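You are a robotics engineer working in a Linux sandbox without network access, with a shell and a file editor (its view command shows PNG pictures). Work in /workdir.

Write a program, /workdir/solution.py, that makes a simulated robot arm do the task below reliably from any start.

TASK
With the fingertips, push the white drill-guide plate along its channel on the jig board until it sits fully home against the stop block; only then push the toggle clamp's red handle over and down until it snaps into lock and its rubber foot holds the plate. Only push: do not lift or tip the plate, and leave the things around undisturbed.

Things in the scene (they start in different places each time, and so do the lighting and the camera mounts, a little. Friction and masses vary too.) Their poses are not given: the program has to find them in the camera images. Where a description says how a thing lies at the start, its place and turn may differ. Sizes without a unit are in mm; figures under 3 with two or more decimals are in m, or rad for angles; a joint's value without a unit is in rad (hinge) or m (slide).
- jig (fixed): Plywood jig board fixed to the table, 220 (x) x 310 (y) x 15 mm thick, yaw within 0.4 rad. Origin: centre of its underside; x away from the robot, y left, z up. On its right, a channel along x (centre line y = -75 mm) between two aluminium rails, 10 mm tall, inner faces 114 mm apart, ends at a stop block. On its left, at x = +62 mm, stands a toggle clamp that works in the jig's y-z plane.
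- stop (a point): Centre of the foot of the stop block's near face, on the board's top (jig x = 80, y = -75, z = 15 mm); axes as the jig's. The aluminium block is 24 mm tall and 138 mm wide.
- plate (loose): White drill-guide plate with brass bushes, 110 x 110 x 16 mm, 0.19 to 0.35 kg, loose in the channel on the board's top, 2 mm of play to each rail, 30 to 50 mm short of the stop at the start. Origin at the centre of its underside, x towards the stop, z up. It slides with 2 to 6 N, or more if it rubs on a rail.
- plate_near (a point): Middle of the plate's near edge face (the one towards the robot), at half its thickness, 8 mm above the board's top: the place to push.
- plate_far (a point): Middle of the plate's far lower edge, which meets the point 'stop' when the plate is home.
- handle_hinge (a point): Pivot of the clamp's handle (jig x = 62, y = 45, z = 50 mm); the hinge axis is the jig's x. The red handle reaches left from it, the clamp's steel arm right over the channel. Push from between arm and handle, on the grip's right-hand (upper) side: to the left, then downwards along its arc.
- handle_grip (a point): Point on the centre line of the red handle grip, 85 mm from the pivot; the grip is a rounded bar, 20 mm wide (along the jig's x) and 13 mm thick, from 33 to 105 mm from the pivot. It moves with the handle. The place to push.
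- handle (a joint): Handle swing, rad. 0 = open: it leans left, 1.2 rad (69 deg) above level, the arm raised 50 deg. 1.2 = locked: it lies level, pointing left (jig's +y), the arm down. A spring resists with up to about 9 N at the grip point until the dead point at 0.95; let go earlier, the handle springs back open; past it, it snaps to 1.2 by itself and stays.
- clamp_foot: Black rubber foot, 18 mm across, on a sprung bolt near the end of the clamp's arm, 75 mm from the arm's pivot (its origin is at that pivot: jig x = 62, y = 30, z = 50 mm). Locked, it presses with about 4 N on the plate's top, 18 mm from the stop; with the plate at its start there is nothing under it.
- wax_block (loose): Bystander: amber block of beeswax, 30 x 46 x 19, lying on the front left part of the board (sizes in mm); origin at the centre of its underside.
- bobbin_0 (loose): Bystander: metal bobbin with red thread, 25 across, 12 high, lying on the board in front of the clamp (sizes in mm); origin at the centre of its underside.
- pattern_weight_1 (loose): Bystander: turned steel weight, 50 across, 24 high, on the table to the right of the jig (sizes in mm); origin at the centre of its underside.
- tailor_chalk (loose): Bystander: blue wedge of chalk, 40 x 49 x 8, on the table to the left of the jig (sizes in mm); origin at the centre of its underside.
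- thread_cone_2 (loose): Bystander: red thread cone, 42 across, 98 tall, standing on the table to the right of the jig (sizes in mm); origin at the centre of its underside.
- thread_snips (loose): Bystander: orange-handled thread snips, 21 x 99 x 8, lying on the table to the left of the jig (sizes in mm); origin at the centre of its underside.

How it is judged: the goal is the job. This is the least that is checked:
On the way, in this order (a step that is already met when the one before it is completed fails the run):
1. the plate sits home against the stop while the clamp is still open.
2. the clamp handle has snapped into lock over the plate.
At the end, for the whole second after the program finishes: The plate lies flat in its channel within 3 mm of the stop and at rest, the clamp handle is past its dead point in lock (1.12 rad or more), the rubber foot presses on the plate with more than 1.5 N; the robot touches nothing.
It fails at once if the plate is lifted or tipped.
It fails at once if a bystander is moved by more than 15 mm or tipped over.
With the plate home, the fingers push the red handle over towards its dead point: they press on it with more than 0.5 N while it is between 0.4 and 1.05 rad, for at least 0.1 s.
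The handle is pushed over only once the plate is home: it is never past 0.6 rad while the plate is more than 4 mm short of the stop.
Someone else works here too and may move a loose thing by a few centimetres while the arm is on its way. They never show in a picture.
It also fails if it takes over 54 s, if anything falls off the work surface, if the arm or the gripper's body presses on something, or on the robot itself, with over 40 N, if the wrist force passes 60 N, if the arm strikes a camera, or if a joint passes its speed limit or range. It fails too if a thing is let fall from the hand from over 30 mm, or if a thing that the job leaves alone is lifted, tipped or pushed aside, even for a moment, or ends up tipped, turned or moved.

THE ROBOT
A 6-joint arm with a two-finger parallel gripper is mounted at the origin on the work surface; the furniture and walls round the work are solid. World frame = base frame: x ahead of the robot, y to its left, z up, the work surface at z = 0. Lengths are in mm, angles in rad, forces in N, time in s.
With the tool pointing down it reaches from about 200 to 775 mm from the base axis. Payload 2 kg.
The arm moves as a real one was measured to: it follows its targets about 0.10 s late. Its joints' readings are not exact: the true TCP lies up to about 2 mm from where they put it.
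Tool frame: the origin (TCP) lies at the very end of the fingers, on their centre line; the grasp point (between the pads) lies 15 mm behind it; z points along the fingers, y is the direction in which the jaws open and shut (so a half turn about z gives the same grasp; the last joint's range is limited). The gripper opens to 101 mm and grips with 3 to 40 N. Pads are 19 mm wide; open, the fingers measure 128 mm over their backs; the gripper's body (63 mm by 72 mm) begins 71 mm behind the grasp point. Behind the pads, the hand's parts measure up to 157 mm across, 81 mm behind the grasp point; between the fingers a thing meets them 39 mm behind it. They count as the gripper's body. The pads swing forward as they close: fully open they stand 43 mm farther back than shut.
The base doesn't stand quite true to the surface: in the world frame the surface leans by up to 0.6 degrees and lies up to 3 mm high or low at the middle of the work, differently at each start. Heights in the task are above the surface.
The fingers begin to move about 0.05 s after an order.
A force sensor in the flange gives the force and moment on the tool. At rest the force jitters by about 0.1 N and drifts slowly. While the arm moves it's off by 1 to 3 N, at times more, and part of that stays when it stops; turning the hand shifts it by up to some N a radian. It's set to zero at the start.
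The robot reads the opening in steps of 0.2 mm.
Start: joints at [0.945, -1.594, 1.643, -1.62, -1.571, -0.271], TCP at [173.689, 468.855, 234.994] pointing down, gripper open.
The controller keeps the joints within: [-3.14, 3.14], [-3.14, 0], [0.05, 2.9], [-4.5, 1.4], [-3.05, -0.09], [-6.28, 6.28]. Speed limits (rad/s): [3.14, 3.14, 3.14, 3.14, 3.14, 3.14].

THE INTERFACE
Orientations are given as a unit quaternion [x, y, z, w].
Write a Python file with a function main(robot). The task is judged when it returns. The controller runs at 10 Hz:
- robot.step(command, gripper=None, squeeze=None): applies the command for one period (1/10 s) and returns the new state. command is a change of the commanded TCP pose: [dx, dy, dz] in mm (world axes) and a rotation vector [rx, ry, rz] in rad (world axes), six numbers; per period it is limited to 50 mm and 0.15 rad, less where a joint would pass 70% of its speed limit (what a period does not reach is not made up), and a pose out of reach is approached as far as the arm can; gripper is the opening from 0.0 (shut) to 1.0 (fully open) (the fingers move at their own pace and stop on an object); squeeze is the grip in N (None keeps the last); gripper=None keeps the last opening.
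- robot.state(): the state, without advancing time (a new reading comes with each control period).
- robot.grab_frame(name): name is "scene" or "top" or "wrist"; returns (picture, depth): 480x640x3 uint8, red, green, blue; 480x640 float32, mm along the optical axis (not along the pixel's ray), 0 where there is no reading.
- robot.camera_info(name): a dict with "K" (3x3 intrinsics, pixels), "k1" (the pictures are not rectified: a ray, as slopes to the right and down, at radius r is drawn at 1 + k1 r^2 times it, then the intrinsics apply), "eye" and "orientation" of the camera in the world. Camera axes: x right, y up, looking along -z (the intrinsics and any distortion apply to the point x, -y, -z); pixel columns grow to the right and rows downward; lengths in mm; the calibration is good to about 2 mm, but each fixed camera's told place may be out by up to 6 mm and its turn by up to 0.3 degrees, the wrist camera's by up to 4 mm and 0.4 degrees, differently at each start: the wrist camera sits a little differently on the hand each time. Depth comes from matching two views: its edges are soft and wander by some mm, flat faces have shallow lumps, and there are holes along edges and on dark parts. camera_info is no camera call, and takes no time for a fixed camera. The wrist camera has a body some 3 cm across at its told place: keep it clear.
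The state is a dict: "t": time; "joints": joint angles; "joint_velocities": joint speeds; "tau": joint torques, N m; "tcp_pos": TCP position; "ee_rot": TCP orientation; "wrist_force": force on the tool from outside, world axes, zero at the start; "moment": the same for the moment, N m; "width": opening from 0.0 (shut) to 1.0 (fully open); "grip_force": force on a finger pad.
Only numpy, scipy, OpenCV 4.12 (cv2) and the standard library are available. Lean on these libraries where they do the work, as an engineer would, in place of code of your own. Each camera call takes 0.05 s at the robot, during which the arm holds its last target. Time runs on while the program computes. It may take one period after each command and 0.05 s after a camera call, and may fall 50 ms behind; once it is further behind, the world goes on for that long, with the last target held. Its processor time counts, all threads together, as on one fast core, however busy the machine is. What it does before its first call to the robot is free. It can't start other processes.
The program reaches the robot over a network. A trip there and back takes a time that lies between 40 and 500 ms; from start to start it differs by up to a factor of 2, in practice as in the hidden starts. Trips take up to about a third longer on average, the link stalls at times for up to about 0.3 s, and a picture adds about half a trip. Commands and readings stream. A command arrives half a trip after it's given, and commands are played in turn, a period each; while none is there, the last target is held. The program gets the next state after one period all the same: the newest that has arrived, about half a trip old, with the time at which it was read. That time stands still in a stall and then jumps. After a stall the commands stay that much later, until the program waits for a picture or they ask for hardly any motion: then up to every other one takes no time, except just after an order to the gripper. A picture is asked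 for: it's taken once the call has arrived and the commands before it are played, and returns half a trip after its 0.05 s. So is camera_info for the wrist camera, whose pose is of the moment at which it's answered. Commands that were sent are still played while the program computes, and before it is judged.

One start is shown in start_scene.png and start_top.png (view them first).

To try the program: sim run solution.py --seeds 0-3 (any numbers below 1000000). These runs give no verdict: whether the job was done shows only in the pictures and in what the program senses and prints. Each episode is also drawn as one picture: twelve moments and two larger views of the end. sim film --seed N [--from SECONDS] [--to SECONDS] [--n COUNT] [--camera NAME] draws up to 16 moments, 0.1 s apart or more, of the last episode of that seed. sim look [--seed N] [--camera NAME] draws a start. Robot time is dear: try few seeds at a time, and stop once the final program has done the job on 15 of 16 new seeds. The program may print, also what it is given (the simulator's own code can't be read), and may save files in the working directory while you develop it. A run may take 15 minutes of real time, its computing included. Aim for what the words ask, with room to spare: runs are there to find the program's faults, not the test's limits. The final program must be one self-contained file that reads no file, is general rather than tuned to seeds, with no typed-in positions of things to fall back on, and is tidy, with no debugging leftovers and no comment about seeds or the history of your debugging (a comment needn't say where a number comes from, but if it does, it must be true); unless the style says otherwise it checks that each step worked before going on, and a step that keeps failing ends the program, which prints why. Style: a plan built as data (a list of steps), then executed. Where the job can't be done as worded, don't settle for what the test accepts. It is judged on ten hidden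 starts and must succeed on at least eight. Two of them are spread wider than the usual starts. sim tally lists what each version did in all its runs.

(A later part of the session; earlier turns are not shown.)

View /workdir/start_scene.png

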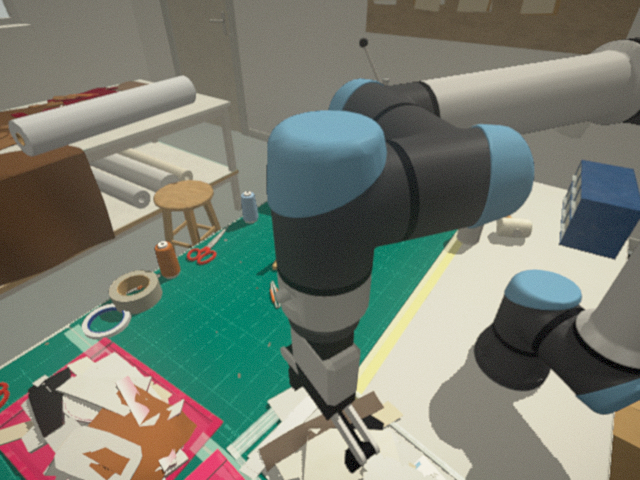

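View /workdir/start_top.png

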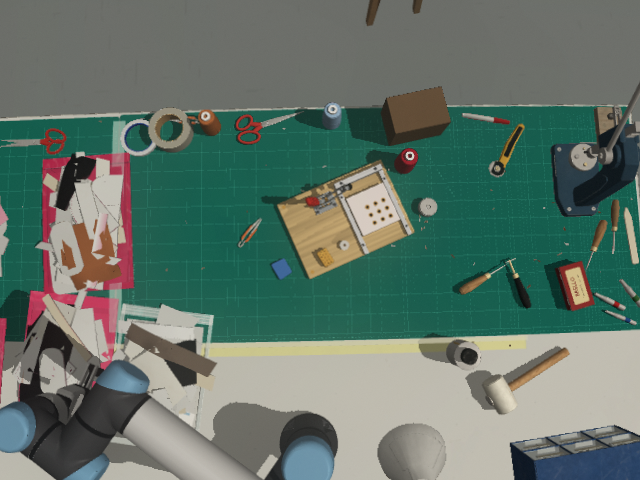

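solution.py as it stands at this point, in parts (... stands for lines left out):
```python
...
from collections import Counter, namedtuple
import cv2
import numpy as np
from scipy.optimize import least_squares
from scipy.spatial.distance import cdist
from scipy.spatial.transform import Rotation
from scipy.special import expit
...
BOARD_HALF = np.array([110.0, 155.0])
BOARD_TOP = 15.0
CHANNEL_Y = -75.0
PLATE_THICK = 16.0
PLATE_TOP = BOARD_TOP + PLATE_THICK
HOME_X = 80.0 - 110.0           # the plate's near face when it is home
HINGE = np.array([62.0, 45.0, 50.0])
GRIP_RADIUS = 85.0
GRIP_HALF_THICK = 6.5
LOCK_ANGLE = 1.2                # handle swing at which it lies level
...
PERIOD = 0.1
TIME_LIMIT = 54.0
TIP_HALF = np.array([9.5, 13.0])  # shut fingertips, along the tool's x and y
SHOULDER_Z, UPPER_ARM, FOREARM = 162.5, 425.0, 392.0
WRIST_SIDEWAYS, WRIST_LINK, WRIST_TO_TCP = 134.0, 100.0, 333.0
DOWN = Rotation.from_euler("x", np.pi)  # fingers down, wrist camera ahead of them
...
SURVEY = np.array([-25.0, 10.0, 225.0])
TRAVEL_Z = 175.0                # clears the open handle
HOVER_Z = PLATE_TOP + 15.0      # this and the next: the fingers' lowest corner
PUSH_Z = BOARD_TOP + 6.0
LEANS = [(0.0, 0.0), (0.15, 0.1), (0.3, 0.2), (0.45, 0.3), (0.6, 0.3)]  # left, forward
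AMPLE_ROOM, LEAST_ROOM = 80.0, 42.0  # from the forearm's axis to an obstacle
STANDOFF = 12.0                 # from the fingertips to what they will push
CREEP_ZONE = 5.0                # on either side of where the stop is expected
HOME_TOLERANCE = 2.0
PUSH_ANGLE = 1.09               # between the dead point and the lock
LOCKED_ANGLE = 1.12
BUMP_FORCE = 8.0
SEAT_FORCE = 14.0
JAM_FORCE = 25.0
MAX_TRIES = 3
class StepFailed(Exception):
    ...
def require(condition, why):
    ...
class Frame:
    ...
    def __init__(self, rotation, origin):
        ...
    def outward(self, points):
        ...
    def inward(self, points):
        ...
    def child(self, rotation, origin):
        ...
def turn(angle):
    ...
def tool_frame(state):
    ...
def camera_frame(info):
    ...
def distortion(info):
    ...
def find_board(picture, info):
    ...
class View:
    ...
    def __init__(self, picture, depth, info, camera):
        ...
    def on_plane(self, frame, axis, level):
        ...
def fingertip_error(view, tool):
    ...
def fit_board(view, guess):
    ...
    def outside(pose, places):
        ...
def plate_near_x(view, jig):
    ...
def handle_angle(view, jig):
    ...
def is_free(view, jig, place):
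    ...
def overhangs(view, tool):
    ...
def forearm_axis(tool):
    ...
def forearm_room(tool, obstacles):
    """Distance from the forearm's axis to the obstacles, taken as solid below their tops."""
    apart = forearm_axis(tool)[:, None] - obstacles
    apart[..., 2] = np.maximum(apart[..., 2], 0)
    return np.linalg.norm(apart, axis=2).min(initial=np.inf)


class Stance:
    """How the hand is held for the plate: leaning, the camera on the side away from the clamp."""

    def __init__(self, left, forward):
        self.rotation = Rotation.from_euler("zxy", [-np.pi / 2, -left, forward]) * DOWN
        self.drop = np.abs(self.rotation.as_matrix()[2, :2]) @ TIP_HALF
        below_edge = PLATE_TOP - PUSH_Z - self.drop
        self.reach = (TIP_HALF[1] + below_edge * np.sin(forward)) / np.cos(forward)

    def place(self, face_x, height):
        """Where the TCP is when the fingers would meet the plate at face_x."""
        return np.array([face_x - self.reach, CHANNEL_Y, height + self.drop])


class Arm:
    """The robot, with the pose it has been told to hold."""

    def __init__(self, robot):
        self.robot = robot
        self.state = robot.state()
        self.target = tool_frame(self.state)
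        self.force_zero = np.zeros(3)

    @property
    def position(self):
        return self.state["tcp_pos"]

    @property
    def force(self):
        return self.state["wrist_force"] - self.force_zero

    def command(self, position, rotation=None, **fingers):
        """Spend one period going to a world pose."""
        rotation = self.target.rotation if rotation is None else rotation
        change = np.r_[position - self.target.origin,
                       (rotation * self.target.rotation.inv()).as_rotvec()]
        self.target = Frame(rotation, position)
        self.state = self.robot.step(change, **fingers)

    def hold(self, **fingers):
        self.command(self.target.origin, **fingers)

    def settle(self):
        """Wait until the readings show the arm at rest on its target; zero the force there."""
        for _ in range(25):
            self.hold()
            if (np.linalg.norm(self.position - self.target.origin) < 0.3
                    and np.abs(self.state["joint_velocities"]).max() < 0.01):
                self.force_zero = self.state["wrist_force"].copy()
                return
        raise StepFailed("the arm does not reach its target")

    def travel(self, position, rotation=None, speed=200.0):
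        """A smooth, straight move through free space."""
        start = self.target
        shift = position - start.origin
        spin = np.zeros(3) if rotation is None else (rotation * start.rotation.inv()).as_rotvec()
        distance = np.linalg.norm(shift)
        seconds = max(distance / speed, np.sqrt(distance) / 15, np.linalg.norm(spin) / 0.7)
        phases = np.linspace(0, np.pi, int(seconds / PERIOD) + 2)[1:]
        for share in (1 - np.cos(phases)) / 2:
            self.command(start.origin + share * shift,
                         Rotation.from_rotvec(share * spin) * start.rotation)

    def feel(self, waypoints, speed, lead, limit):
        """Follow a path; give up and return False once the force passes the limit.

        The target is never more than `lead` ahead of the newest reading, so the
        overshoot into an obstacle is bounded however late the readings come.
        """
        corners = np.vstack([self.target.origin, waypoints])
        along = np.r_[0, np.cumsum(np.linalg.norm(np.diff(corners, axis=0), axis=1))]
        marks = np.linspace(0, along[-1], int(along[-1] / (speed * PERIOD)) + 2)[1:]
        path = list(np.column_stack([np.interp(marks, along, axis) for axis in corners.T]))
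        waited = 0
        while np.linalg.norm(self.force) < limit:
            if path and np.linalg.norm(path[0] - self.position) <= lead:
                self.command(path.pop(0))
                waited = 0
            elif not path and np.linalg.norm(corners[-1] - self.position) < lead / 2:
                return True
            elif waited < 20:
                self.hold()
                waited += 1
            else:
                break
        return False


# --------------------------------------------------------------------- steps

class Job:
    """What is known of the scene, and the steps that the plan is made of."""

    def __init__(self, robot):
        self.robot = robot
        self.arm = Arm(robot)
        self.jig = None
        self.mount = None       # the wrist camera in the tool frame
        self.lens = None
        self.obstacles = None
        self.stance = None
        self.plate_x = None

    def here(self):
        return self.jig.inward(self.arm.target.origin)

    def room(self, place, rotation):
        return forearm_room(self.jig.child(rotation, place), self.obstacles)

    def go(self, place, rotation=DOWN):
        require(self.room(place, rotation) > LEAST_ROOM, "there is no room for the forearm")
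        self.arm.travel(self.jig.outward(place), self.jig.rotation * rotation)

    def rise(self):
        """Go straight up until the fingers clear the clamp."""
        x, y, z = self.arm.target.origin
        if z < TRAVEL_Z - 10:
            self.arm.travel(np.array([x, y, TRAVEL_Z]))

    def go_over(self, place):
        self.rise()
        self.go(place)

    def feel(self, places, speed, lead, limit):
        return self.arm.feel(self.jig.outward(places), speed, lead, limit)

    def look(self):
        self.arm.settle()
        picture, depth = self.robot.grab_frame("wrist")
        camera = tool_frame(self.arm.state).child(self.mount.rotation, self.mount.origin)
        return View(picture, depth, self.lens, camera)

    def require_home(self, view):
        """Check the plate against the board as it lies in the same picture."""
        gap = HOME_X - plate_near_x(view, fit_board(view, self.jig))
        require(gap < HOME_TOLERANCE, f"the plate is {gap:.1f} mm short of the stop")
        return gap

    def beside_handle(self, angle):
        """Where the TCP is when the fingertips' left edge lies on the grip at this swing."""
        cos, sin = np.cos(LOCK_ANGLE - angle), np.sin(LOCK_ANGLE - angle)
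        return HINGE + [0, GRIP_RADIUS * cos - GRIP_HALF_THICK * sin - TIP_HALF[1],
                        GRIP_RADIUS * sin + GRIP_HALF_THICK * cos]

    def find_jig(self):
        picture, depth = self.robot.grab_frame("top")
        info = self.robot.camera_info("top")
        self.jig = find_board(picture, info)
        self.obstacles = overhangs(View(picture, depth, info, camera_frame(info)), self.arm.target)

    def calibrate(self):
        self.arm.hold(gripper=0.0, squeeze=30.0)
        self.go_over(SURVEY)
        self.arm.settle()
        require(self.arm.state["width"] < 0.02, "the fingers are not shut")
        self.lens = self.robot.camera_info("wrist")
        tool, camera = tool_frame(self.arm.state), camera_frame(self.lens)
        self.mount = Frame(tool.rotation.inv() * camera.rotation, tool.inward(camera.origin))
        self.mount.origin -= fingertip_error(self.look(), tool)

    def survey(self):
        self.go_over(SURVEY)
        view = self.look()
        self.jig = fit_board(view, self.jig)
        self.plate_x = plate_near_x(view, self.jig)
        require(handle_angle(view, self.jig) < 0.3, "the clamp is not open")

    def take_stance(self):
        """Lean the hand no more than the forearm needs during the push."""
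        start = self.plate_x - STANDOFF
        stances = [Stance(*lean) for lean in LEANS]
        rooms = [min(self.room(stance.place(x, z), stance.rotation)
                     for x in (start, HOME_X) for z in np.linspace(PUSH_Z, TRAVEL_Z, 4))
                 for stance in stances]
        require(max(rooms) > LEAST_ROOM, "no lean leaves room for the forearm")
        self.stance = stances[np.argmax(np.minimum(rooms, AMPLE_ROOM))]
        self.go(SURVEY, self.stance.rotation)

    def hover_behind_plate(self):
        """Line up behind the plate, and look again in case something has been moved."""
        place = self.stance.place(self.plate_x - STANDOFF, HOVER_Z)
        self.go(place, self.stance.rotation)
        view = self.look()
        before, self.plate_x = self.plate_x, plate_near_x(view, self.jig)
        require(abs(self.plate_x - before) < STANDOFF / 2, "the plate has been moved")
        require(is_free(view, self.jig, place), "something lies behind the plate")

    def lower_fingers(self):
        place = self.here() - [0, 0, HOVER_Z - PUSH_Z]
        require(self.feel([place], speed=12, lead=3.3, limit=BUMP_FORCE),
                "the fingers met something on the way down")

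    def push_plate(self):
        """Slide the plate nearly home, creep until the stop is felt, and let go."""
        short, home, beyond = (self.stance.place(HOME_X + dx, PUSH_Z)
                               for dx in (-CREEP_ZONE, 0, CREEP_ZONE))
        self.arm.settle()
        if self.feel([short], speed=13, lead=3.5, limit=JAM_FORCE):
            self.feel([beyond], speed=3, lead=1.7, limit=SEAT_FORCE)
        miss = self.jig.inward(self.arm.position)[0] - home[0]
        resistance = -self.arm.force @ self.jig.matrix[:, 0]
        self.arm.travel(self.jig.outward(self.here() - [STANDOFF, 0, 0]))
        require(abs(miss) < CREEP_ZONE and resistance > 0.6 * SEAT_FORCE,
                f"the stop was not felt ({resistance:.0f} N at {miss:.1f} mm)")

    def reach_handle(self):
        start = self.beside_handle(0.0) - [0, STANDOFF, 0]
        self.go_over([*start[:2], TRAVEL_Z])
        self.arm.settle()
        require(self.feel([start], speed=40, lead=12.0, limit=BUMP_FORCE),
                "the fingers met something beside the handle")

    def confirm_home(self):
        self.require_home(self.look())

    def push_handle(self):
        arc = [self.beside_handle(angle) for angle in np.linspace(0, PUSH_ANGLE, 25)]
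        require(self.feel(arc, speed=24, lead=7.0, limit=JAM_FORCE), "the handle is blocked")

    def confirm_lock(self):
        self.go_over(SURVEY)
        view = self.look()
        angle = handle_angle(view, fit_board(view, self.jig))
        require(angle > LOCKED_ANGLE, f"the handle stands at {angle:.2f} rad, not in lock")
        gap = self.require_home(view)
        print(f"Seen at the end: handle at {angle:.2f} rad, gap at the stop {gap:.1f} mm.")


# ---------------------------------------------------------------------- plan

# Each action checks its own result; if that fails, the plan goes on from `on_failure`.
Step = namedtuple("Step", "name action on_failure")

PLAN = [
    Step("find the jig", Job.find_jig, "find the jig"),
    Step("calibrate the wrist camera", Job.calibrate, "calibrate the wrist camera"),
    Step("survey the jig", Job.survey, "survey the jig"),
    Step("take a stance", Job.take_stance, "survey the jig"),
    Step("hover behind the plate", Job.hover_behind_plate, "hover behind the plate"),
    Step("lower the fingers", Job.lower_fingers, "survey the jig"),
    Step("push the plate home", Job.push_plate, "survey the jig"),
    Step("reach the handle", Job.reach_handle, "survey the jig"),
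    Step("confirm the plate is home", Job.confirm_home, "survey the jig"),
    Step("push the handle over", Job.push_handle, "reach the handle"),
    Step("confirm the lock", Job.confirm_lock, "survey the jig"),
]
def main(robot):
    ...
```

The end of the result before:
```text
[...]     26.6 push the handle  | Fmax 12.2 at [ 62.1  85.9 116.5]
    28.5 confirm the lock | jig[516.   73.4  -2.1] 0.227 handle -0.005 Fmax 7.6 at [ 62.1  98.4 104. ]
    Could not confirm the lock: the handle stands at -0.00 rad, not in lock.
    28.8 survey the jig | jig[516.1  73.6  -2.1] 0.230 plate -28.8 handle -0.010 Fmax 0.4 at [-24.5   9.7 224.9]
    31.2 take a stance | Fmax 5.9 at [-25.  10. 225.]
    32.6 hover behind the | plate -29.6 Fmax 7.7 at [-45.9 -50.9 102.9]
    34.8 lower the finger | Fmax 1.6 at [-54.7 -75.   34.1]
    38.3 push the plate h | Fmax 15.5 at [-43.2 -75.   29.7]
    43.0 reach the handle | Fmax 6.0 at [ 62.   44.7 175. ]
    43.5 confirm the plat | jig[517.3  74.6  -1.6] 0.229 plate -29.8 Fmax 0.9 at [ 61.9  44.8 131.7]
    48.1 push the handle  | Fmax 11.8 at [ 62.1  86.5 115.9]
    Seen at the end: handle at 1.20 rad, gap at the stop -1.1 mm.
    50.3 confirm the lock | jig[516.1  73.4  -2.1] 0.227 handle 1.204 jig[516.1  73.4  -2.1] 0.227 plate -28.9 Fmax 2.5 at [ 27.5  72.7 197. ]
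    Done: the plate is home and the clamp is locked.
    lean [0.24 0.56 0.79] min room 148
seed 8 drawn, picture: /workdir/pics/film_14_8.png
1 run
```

```bash
cd /workdir; sed -i 's/Job.confirm_lock, "survey the jig"/Job.confirm_lock, "reach the handle"/' solution.py; sed -n '1,62p;205,470p' solution.py; sim run solution.py --seeds 100-107
```

```text
"""Push the drill-guide plate home, then lock the toggle clamp over it.

The top camera finds the jig roughly, and whatever hangs in the forearm's way.
The wrist camera, corrected against the fingertips it can see, measures the jig,
the plate and the handle. All pushing is done with the shut fingers, under a
force guard; the hand leans if the forearm needs the room.
Lengths are in mm, angles in rad, forces in N; places are in the jig's frame
unless named otherwise. The job itself is the list PLAN at the end.
"""
from collections import Counter, namedtuple

import cv2
import numpy as np
from scipy.optimize import least_squares
from scipy.spatial.distance import cdist
from scipy.spatial.transform import Rotation
from scipy.special import expit

# The jig.
BOARD_HALF = np.array([110.0, 155.0])
BOARD_TOP = 15.0
CHANNEL_Y = -75.0
PLATE_THICK = 16.0
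PLATE_TOP = BOARD_TOP + PLATE_THICK
HOME_X = 80.0 - 110.0           # the plate's near face when it is home
HINGE = np.array([62.0, 45.0, 50.0])
GRIP_RADIUS = 85.0
GRIP_HALF_THICK = 6.5
LOCK_ANGLE = 1.2                # handle swing at which it lies level

# The robot.
PERIOD = 0.1
TIME_LIMIT = 54.0
TIP_HALF = np.array([9.5, 13.0])  # shut fingertips, along the tool's x and y
SHOULDER_Z, UPPER_ARM, FOREARM = 162.5, 425.0, 392.0
WRIST_SIDEWAYS, WRIST_LINK, WRIST_TO_TCP = 134.0, 100.0, 333.0
DOWN = Rotation.from_euler("x", np.pi)  # fingers down, wrist camera ahead of them

# The way the job is done.
SURVEY = np.array([-25.0, 10.0, 225.0])
TRAVEL_Z = 175.0                # clears the open handle
HOVER_Z = PLATE_TOP + 15.0      # this and the next: the fingers' lowest corner
PUSH_Z = BOARD_TOP + 6.0
LEANS = [(0.0, 0.0), (0.15, 0.1), (0.3, 0.2), (0.45, 0.3), (0.6, 0.3)]  # left, forward
AMPLE_ROOM, LEAST_ROOM = 80.0, 42.0  # from the forearm's axis to an obstacle
STANDOFF = 12.0                 # from the fingertips to what they will push
CREEP_ZONE = 5.0                # on either side of where the stop is expected
HOME_TOLERANCE = 2.0
PUSH_ANGLE = 1.09               # between the dead point and the lock
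LOCKED_ANGLE = 1.12
BUMP_FORCE = 8.0
SEAT_FORCE = 14.0
JAM_FORCE = 25.0
MAX_TRIES = 3


class StepFailed(Exception):
    """A step's check did not hold."""


def require(condition, why):
    if not condition:
    require((raised > 0.8).sum() > 300, "the plate is not seen in the channel")
    order = np.argsort(x)
    rough = x[order][np.argmin(np.cumsum(raised[order] - 0.5))]
    near = np.abs(x - rough) < 10
    require(min((raised[near] < 0.3).sum(), (raised[near] > 0.7).sum()) > 30,
            "the plate's near edge is not seen")
    fit = least_squares(lambda p: expit((x[near] - p[0]) / 1.2) - raised[near], [rough],
                        loss="soft_l1", f_scale=0.2)
    return fit.x[0]


def handle_angle(view, jig):
    """Swing of the handle, from the red points on the grip's upper side."""
    hue, saturation, _ = view.hsv.T
    x, y, z = (jig.inward(view.points[((hue < 9) | (hue > 170)) & (saturation > 110)]) - HINGE).T
    radius = np.hypot(y, z)
    grip = (np.abs(x) < 6) & (np.abs(radius - 75) < 22) & (y > 0)
    require(grip.sum() > 15, "the red handle is not seen")
    elevation = np.arctan2(z[grip], y[grip]) - np.arcsin(GRIP_HALF_THICK / radius[grip])
    return LOCK_ANGLE - np.median(elevation)


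def is_free(view, jig, place):
    """Whether nothing stands up from the board where the fingertips would come down."""
    points = jig.inward(view.points[view.firm])
    under = (np.abs(points[:, :2] - place[:2]) < TIP_HALF.max() + 5).all(1)
    return (under & (points[:, 2] > PUSH_Z) & (points[:, 2] < PLATE_TOP + 5)).sum() < 40


def overhangs(view, tool):
    """World points high enough to meet the forearm, right of the base and not on the arm."""
    points = view.points[view.firm]
    points = points[(points[:, 2] > 280) & (points[:, 1] < 0)]
    return points[cdist(points, forearm_axis(tool)).min(1) > 100]


# -------------------------------------------------------------------- motion

def forearm_axis(tool):
    """World points from the elbow to the wrist, for a tool pose."""
    along = tool.matrix[:, 2]
    centre = tool.origin - WRIST_TO_TCP * along
    base = turn(np.arctan2(centre[1], centre[0]) - np.arcsin(WRIST_SIDEWAYS / np.hypot(*centre[:2])))
    out, left, up = base.as_matrix().T
    link = np.cross(left, along)
    wrist = centre - WRIST_SIDEWAYS * left + WRIST_LINK * link / np.linalg.norm(link)
    reach, height = wrist @ out, wrist[2] - SHOULDER_Z
    span = np.hypot(reach, height)
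    bend = np.arccos(min(1.0, (UPPER_ARM ** 2 + span ** 2 - FOREARM ** 2) / (2 * UPPER_ARM * span)))
    lift = np.arctan2(height, reach) + bend
    elbow = UPPER_ARM * np.cos(lift) * out + (SHOULDER_Z + UPPER_ARM * np.sin(lift)) * up
    return np.linspace(elbow, wrist, 30)


def forearm_room(tool, obstacles):
    """Distance from the forearm's axis to the obstacles, taken as solid below their tops."""
    apart = forearm_axis(tool)[:, None] - obstacles
    apart[..., 2] = np.maximum(apart[..., 2], 0)
    return np.linalg.norm(apart, axis=2).min(initial=np.inf)


class Stance:
    """How the hand is held for the plate: leaning, the camera on the side away from the clamp."""

    def __init__(self, left, forward):
        self.rotation = Rotation.from_euler("zxy", [-np.pi / 2, -left, forward]) * DOWN
        self.drop = np.abs(self.rotation.as_matrix()[2, :2]) @ TIP_HALF
        below_edge = PLATE_TOP - PUSH_Z - self.drop
        self.reach = (TIP_HALF[1] + below_edge * np.sin(forward)) / np.cos(forward)

    def place(self, face_x, height):
        """Where the TCP is when the fingers would meet the plate at face_x."""
        return np.array([face_x - self.reach, CHANNEL_Y, height + self.drop])


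class Arm:
    """The robot, with the pose it has been told to hold."""

    def __init__(self, robot):
        self.robot = robot
        self.state = robot.state()
        self.target = tool_frame(self.state)
        self.force_zero = np.zeros(3)

    @property
    def position(self):
        return self.state["tcp_pos"]

    @property
    def force(self):
        return self.state["wrist_force"] - self.force_zero

    def command(self, position, rotation=None, **fingers):
        """Spend one period going to a world pose."""
        rotation = self.target.rotation if rotation is None else rotation
        change = np.r_[position - self.target.origin,
                       (rotation * self.target.rotation.inv()).as_rotvec()]
        self.target = Frame(rotation, position)
        self.state = self.robot.step(change, **fingers)

    def hold(self, **fingers):
        self.command(self.target.origin, **fingers)

    def settle(self):
        """Wait until the readings show the arm at rest on its target; zero the force there."""
        for _ in range(25):
            self.hold()
            if (np.linalg.norm(self.position - self.target.origin) < 0.3
                    and np.abs(self.state["joint_velocities"]).max() < 0.01):
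                self.force_zero = self.state["wrist_force"].copy()
                return
        raise StepFailed("the arm does not reach its target")

    def travel(self, position, rotation=None, speed=200.0):
        """A smooth, straight move through free space."""
        start = self.target
        shift = position - start.origin
        spin = np.zeros(3) if rotation is None else (rotation * start.rotation.inv()).as_rotvec()
        distance = np.linalg.norm(shift)
        seconds = max(distance / speed, np.sqrt(distance) / 15, np.linalg.norm(spin) / 0.7)
        phases = np.linspace(0, np.pi, int(seconds / PERIOD) + 2)[1:]
        for share in (1 - np.cos(phases)) / 2:
            self.command(start.origin + share * shift,
                         Rotation.from_rotvec(share * spin) * start.rotation)

    def feel(self, waypoints, speed, lead, limit):
        """Follow a path; give up and return False once the force passes the limit.

        The target is never more than `lead` ahead of the newest reading, so the
        overshoot into an obstacle is bounded however late the readings come.
        """
        corners = np.vstack([self.target.origin, waypoints])
        along = np.r_[0, np.cumsum(np.linalg.norm(np.diff(corners, axis=0), axis=1))]
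        marks = np.linspace(0, along[-1], int(along[-1] / (speed * PERIOD)) + 2)[1:]
        path = list(np.column_stack([np.interp(marks, along, axis) for axis in corners.T]))
        waited = 0
        while np.linalg.norm(self.force) < limit:
            if path and np.linalg.norm(path[0] - self.position) <= lead:
                self.command(path.pop(0))
                waited = 0
            elif not path and np.linalg.norm(corners[-1] - self.position) < lead / 2:
                return True
            elif waited < 20:
                self.hold()
                waited += 1
            else:
                break
        return False


# --------------------------------------------------------------------- steps

class Job:
    """What is known of the scene, and the steps that the plan is made of."""

    def __init__(self, robot):
        self.robot = robot
        self.arm = Arm(robot)
        self.jig = None
        self.mount = None       # the wrist camera in the tool frame
        self.lens = None
        self.obstacles = None
        self.stance = None
        self.plate_x = None

    def here(self):
        return self.jig.inward(self.arm.target.origin)

    def room(self, place, rotation):
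        return forearm_room(self.jig.child(rotation, place), self.obstacles)

    def go(self, place, rotation=DOWN):
        require(self.room(place, rotation) > LEAST_ROOM, "there is no room for the forearm")
        self.arm.travel(self.jig.outward(place), self.jig.rotation * rotation)

    def rise(self):
        """Go straight up until the fingers clear the clamp."""
        x, y, z = self.arm.target.origin
        if z < TRAVEL_Z - 10:
            self.arm.travel(np.array([x, y, TRAVEL_Z]))

    def go_over(self, place):
        self.rise()
        self.go(place)

    def feel(self, places, speed, lead, limit):
        return self.arm.feel(self.jig.outward(places), speed, lead, limit)

    def look(self):
        self.arm.settle()
        picture, depth = self.robot.grab_frame("wrist")
        camera = tool_frame(self.arm.state).child(self.mount.rotation, self.mount.origin)
        return View(picture, depth, self.lens, camera)

    def require_home(self, view):
        """Check the plate against the board as it lies in the same picture."""
        gap = HOME_X - plate_near_x(view, fit_board(view, self.jig))
        require(gap < HOME_TOLERANCE, f"the plate is {gap:.1f} mm short of the stop")
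        return gap

    def beside_handle(self, angle):
        """Where the TCP is when the fingertips' left edge lies on the grip at this swing."""
        cos, sin = np.cos(LOCK_ANGLE - angle), np.sin(LOCK_ANGLE - angle)
        return HINGE + [0, GRIP_RADIUS * cos - GRIP_HALF_THICK * sin - TIP_HALF[1],
                        GRIP_RADIUS * sin + GRIP_HALF_THICK * cos]

    def find_jig(self):
        picture, depth = self.robot.grab_frame("top")
        info = self.robot.camera_info("top")
        self.jig = find_board(picture, info)
        self.obstacles = overhangs(View(picture, depth, info, camera_frame(info)), self.arm.target)

    def calibrate(self):
        self.arm.hold(gripper=0.0, squeeze=30.0)
        self.go_over(SURVEY)
        self.arm.settle()
        require(self.arm.state["width"] < 0.02, "the fingers are not shut")
        self.lens = self.robot.camera_info("wrist")
        tool, camera = tool_frame(self.arm.state), camera_frame(self.lens)
        self.mount = Frame(tool.rotation.inv() * camera.rotation, tool.inward(camera.origin))
        self.mount.origin -= fingertip_error(self.look(), tool)

    def survey(self):
        self.go_over(SURVEY)
        view = self.look()
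        self.jig = fit_board(view, self.jig)
        self.plate_x = plate_near_x(view, self.jig)
        require(handle_angle(view, self.jig) < 0.3, "the clamp is not open")

    def take_stance(self):
        """Lean the hand no more than the forearm needs during the push."""
        start = self.plate_x - STANDOFF
        stances = [Stance(*lean) for lean in LEANS]
        rooms = [min(self.room(stance.place(x, z), stance.rotation)
                     for x in (start, HOME_X) for z in np.linspace(PUSH_Z, TRAVEL_Z, 4))
                 for stance in stances]
        require(max(rooms) > LEAST_ROOM, "no lean leaves room for the forearm")
        self.stance = stances[np.argmax(np.minimum(rooms, AMPLE_ROOM))]
        self.go(SURVEY, self.stance.rotation)

    def hover_behind_plate(self):
        """Line up behind the plate, and look again in case something has been moved."""
        place = self.stance.place(self.plate_x - STANDOFF, HOVER_Z)
        self.go(place, self.stance.rotation)
        view = self.look()
        before, self.plate_x = self.plate_x, plate_near_x(view, self.jig)
        require(abs(self.plate_x - before) < STANDOFF / 2, "the plate has been moved")
        require(is_free(view, self.jig, place), "something lies behind the plate")

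    def lower_fingers(self):
        place = self.here() - [0, 0, HOVER_Z - PUSH_Z]
        require(self.feel([place], speed=12, lead=3.3, limit=BUMP_FORCE),
                "the fingers met something on the way down")

    def push_plate(self):
        """Slide the plate nearly home, creep until the stop is felt, and let go."""
        short, home, beyond = (self.stance.place(HOME_X + dx, PUSH_Z)
                               for dx in (-CREEP_ZONE, 0, CREEP_ZONE))
        self.arm.settle()
        if self.feel([short], speed=13, lead=3.5, limit=JAM_FORCE):
            self.feel([beyond], speed=3, lead=1.7, limit=SEAT_FORCE)
        miss = self.jig.inward(self.arm.position)[0] - home[0]
        resistance = -self.arm.force @ self.jig.matrix[:, 0]
        self.arm.travel(self.jig.outward(self.here() - [STANDOFF, 0, 0]))
        require(abs(miss) < CREEP_ZONE and resistance > 0.6 * SEAT_FORCE,
                f"the stop was not felt ({resistance:.0f} N at {miss:.1f} mm)")
seed 100: ran (29.12 s, 0.19 s of it while the program computed)
  peaks (forces smoothed over 0.04 s; joint_speed as a share of its limit): {'wrist_N': 15.41, 'joint_speed': 0.36}
  printed:
    Seen at the end: handle at 1.20 rad, gap at the stop -0.3 mm.
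    Done: the plate is home and the clamp is locked.
seed 101: ran (31.82 s, 0.12 s of it while the program computed)
  peaks (forces smoothed over 0.04 s; joint_speed as a share of its limit): {'wrist_N': 15.69, 'joint_speed': 0.38}
  printed:
    Seen at the end: handle at 1.20 rad, gap at the stop -1.5 mm.
    Done: the plate is home and the clamp is locked.
seed 102: ran (31.11 s, 0.2 s of it while the program computed)
  peaks (forces smoothed over 0.04 s; joint_speed as a share of its limit): {'wrist_N': 15.55, 'joint_speed': 0.41}
  printed:
    Seen at the end: handle at 1.20 rad, gap at the stop -1.2 mm.
    Done: the plate is home and the clamp is locked.
seed 103: ran (35.58 s, 0.13 s of it while the program computed)
  peaks (forces smoothed over 0.04 s; joint_speed as a share of its limit): {'wrist_N': 14.61, 'joint_speed': 0.4}
  printed:
    Seen at the end: handle at 1.21 rad, gap at the stop -1.1 mm.
    Done: the plate is home and the clamp is locked.
seed 104: ran (32.26 s, 0.17 s of it while the program computed)
  peaks (forces smoothed over 0.04 s; joint_speed as a share of its limit): {'wrist_N': 19.69, 'joint_speed': 0.34}
  printed:
    Seen at the end: handle at 1.20 rad, gap at the stop -1.2 mm.
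    Done: the plate is home and the clamp is locked.
seed 105: ran (32.27 s, 0.12 s of it while the program computed)
  peaks (forces smoothed over 0.04 s; joint_speed as a share of its limit): {'wrist_N': 19.86, 'joint_speed': 0.33}
  printed:
    Seen at the end: handle at 1.21 rad, gap at the stop -1.0 mm.
    Done: the plate is home and the clamp is locked.
seed 106: ran (31.61 s, 0.17 s of it while the program computed)
  peaks (forces smoothed over 0.04 s; joint_speed as a share of its limit): {'wrist_N': 14.78, 'joint_speed': 0.38}
  printed:
    Seen at the end: handle at 1.21 rad, gap at the stop -0.8 mm.
    Done: the plate is home and the clamp is locked.
seed 107: ran (30.57 s, 0.12 s of it while the program computed)
  peaks (forces smoothed over 0.04 s; joint_speed as a share of its limit): {'wrist_N': 18.75, 'joint_speed': 0.34}
  printed:
    Seen at the end: handle at 1.20 rad, gap at the stop -0.0 mm.
    Done: the plate is home and the clamp is locked.
seed 100 drawn, picture: /workdir/pics/film_22_100.png
seed 101 drawn, picture: /workdir/pics/film_22_101.png
seed 102 drawn, picture: /workdir/pics/film_22_102.png
seed 103 drawn, picture: /workdir/pics/film_22_103.png
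seed 104 drawn, picture: /workdir/pics/film_22_104.png
seed 105 drawn, picture: /workdir/pics/film_22_105.png
seed 106 drawn, picture: /workdir/pics/film_22_106.png
seed 107 drawn, picture: /workdir/pics/film_22_107.png
8 run
```

```bash
cd /workdir; sim run solution.py --seeds 108-115 | grep -v drawn; for s in $(seq 100 115); do p=$(sim look --seed $s --camera top | awk '{print $2}'); cp $p data/start_$s.png; done
python3 -c "
import cv2,numpy as np,glob
W=[];T=[]
for s in range(100,116):
    f=cv2.imread(glob.glob(f'pics/film_*_{s}.png')[0]);w=f[675:1000,0:600].copy();cv2.putText(w,str(s),(5,60),0,1,(255,255,255),2);W.append(cv2.resize(w,(480,260)))
    a=cv2.resize(cv2.imread(f'data/start_{s}.png'),(600,450));b=f[675:,600:]
    T.append(np.hstack([a[100:330,170:450],b[100:330,170:450]]))
g=lambda A:np.vstack([np.hstack(A[i:i+4]) for i in range(0,16,4)])
cv2.imwrite('z.png',g(W));cv2.imwrite('m.png',g(T))"; sim tally
```

View /workdir/z.png

View /workdir/m.png

```text
seed 108: ran (32.25 s, 0.2 s of it while the program computed)
  peaks (forces smoothed over 0.04 s; joint_speed as a share of its limit): {'wrist_N': 19.77, 'joint_speed': 0.34}
  printed:
    Seen at the end: handle at 1.20 rad, gap at the stop -0.3 mm.
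    Done: the plate is home and the clamp is locked.
seed 109: ran (32.48 s, 0.2 s of it while the program computed)
  peaks (forces smoothed over 0.04 s; joint_speed as a share of its limit): {'wrist_N': 15.93, 'joint_speed': 0.37}
  printed:
    Seen at the end: handle at 1.20 rad, gap at the stop -0.9 mm.
    Done: the plate is home and the clamp is locked.
seed 110: ran (33.51 s, 0.2 s of it while the program computed)
  peaks (forces smoothed over 0.04 s; joint_speed as a share of its limit): {'wrist_N': 15.63, 'joint_speed': 0.36}
  printed:
    Seen at the end: handle at 1.20 rad, gap at the stop -0.9 mm.
    Done: the plate is home and the clamp is locked.
seed 111: ran (31.92 s, 0.21 s of it while the program computed)
  peaks (forces smoothed over 0.04 s; joint_speed as a share of its limit): {'wrist_N': 14.67, 'joint_speed': 0.39}
  printed:
    Seen at the end: handle at 1.20 rad, gap at the stop -0.7 mm.
    Done: the plate is home and the clamp is locked.
seed 112: ran (30.44 s, 0.2 s of it while the program computed)
  peaks (forces smoothed over 0.04 s; joint_speed as a share of its limit): {'wrist_N': 18.12, 'joint_speed': 0.33}
  printed:
    Seen at the end: handle at 1.20 rad, gap at the stop -1.1 mm.
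    Done: the plate is home and the clamp is locked.
seed 113: ran (31.22 s, 0.17 s of it while the program computed)
  peaks (forces smoothed over 0.04 s; joint_speed as a share of its limit): {'wrist_N': 14.93, 'joint_speed': 0.41}
  printed:
    Seen at the end: handle at 1.21 rad, gap at the stop -2.0 mm.
    Done: the plate is home and the clamp is locked.
seed 114: ran (32.92 s, 0.18 s of it while the program computed)
  peaks (forces smoothed over 0.04 s; joint_speed as a share of its limit): {'wrist_N': 14.1, 'joint_speed': 0.39}
  printed:
    Seen at the end: handle at 1.20 rad, gap at the stop -0.4 mm.
    Done: the plate is home and the clamp is locked.
seed 115: ran (35.44 s, 0.13 s of it while the program computed)
  peaks (forces smoothed over 0.04 s; joint_speed as a share of its limit): {'wrist_N': 14.24, 'joint_speed': 0.41}
  printed:
    Seen at the end: handle at 1.20 rad, gap at the stop -1.4 mm.
    Done: the plate is home and the clamp is locked.
8 run
version 1, ex1.py: 1 runs, on seeds 0; peak wrist force 0 N, highest fall 0 mm, largest shift of a thing to be left alone 0 mm
version 2, ex2.py: 1 runs, on seeds 1; peak wrist force 2 N, highest fall 0 mm, largest shift of a thing to be left alone 0 mm
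version 3, dbg.py: 1 runs, on seeds 1; peak wrist force 1 N, highest fall 0 mm, largest shift of a thing to be left alone 0 mm
version 4, dbg.py: 1 runs, on seeds 1; peak wrist force 12 N, highest fall 0 mm, largest shift of a thing to be left alone 0 mm
version 5, dbg.py: 1 runs, on seeds 1; peak wrist force 18 N, highest fall 0 mm, largest shift of a thing to be left alone 0 mm
version 6, dbg.py: 6 runs, on seeds 2-7; peak wrist force 22 N, highest fall 0 mm, largest shift of a thing to be left alone 0 mm
version 7, dbg.py: 2 runs, on seeds 2-3; peak wrist force 16 N, highest fall 0 mm, largest shift of a thing to be left alone 0 mm
version 8, dbg.py: 1 runs, on seeds 8; peak wrist force 15 N, highest fall 0 mm, largest shift of a thing to be left alone 0 mm
version 9, solution.py as it stands: 16 runs, on seeds 100-115; peak wrist force 20 N, highest fall 0 mm, largest shift of a thing to be left alone 0 mm
```

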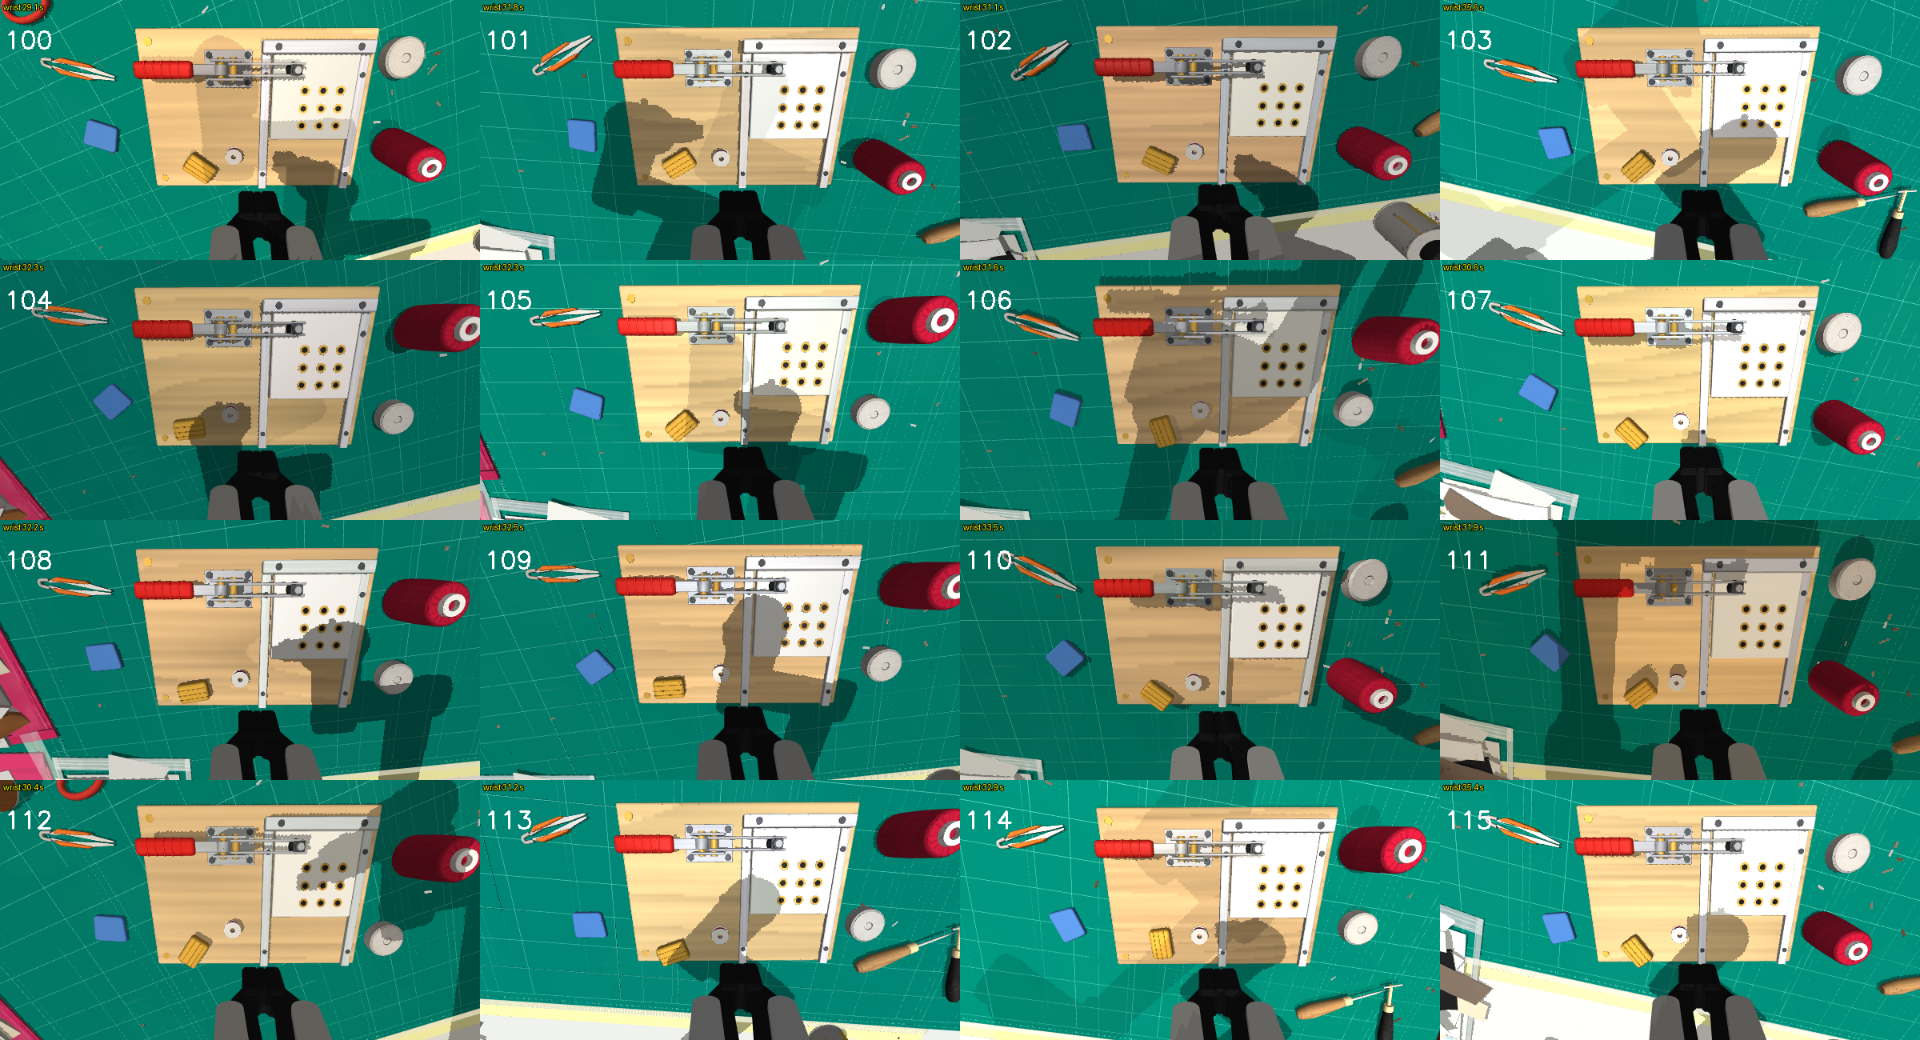

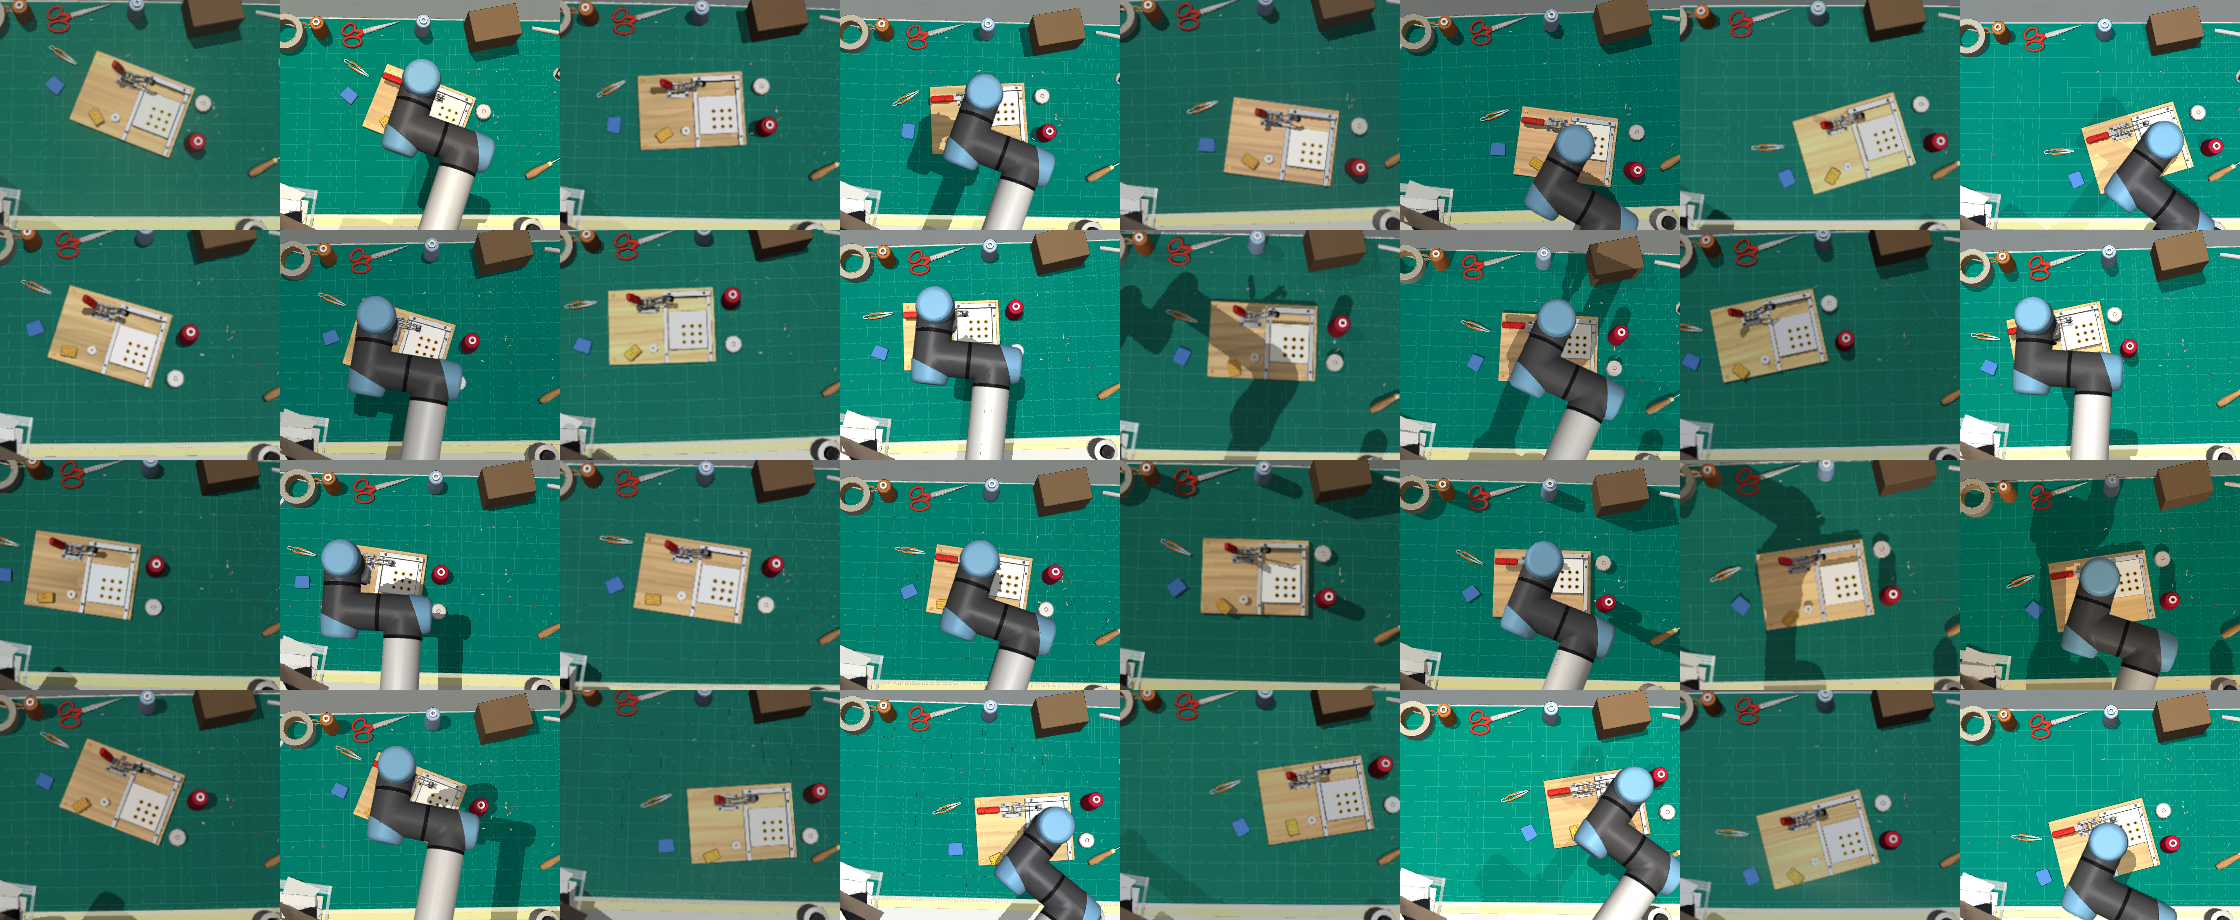

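```bash
cd /workdir; python3 -c "
import cv2,numpy as np
for s in range(100,116):
    h=cv2.cvtColor(cv2.imread(f'data/start_{s}.png'),cv2.COLOR_BGR2HSV)[150:320,190:450]
    m=((h[...,0]>3)&(h[...,0]<50)&(h[...,1]>45)).astype('u1');m=cv2.morphologyEx(m,cv2.MORPH_OPEN,np.ones((9,9)));m=cv2.erode(m,np.ones((3,3)))>0
    print(s,np.percentile(h[m],[5,50,95],axis=0).T.astype(int).tolist())
"; rm -f dbg.py force.py z.png m.png; tail -42 solution.py
```

```text
100 [[18, 18, 22], [88, 100, 129], [178, 199, 202]]
101 [[17, 18, 19], [98, 100, 117], [168, 191, 205]]
102 [[16, 16, 17], [93, 95, 109], [178, 200, 216]]
103 [[20, 25, 29], [71, 82, 110], [189, 203, 204]]
104 [[19, 19, 20], [95, 98, 123], [175, 198, 218]]
105 [[20, 23, 29], [71, 86, 107], [183, 203, 205]]
106 [[17, 17, 18], [95, 102, 117], [114, 131, 204]]
107 [[20, 21, 26], [88, 101, 121], [134, 167, 168]]
108 [[17, 18, 19], [99, 102, 126], [155, 180, 196]]
109 [[17, 18, 19], [98, 101, 118], [179, 198, 214]]
110 [[17, 18, 18], [104, 106, 118], [117, 171, 186]]
111 [[17, 17, 18], [106, 114, 127], [127, 147, 223]]
112 [[17, 17, 18], [101, 103, 129], [160, 174, 187]]
113 [[19, 20, 24], [81, 94, 104], [168, 184, 187]]
114 [[17, 19, 24], [87, 101, 117], [162, 177, 178]]
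115 [[19, 23, 29], [68, 83, 102], [163, 175, 179]]
        print(f"Seen at the end: handle at {angle:.2f} rad, gap at the stop {gap:.1f} mm.")


# ---------------------------------------------------------------------- plan

# Each action checks its own result; if that fails, the plan goes on from `on_failure`.
Step = namedtuple("Step", "name action on_failure")

PLAN = [
    Step("find the jig", Job.find_jig, "find the jig"),
    Step("calibrate the wrist camera", Job.calibrate, "calibrate the wrist camera"),
    Step("survey the jig", Job.survey, "survey the jig"),
    Step("take a stance", Job.take_stance, "survey the jig"),
    Step("hover behind the plate", Job.hover_behind_plate, "hover behind the plate"),
    Step("lower the fingers", Job.lower_fingers, "survey the jig"),
    Step("push the plate home", Job.push_plate, "survey the jig"),
    Step("reach the handle", Job.reach_handle, "survey the jig"),
    Step("confirm the plate is home", Job.confirm_home, "survey the jig"),
    Step("push the handle over", Job.push_handle, "reach the handle"),
    Step("confirm the lock", Job.confirm_lock, "reach the handle"),
]


def main(robot):
    job = Job(robot)
    names = [step.name for step in PLAN]
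    failures = Counter()
    index = 0
    while index < len(PLAN):
        step = PLAN[index]
        try:
            step.action(job)
            index += 1
        except StepFailed as why:
            print(f"Could not {step.name}: {why}.")
            failures[step.name] += 1
            if failures[step.name] >= MAX_TRIES or robot.state()["t"] > TIME_LIMIT - 5:
                print("Giving up: out of tries or out of time.")
                job.rise()
                return
            index = names.index(step.on_failure)
    print("Done: the plate is home and the clamp is locked.")
```

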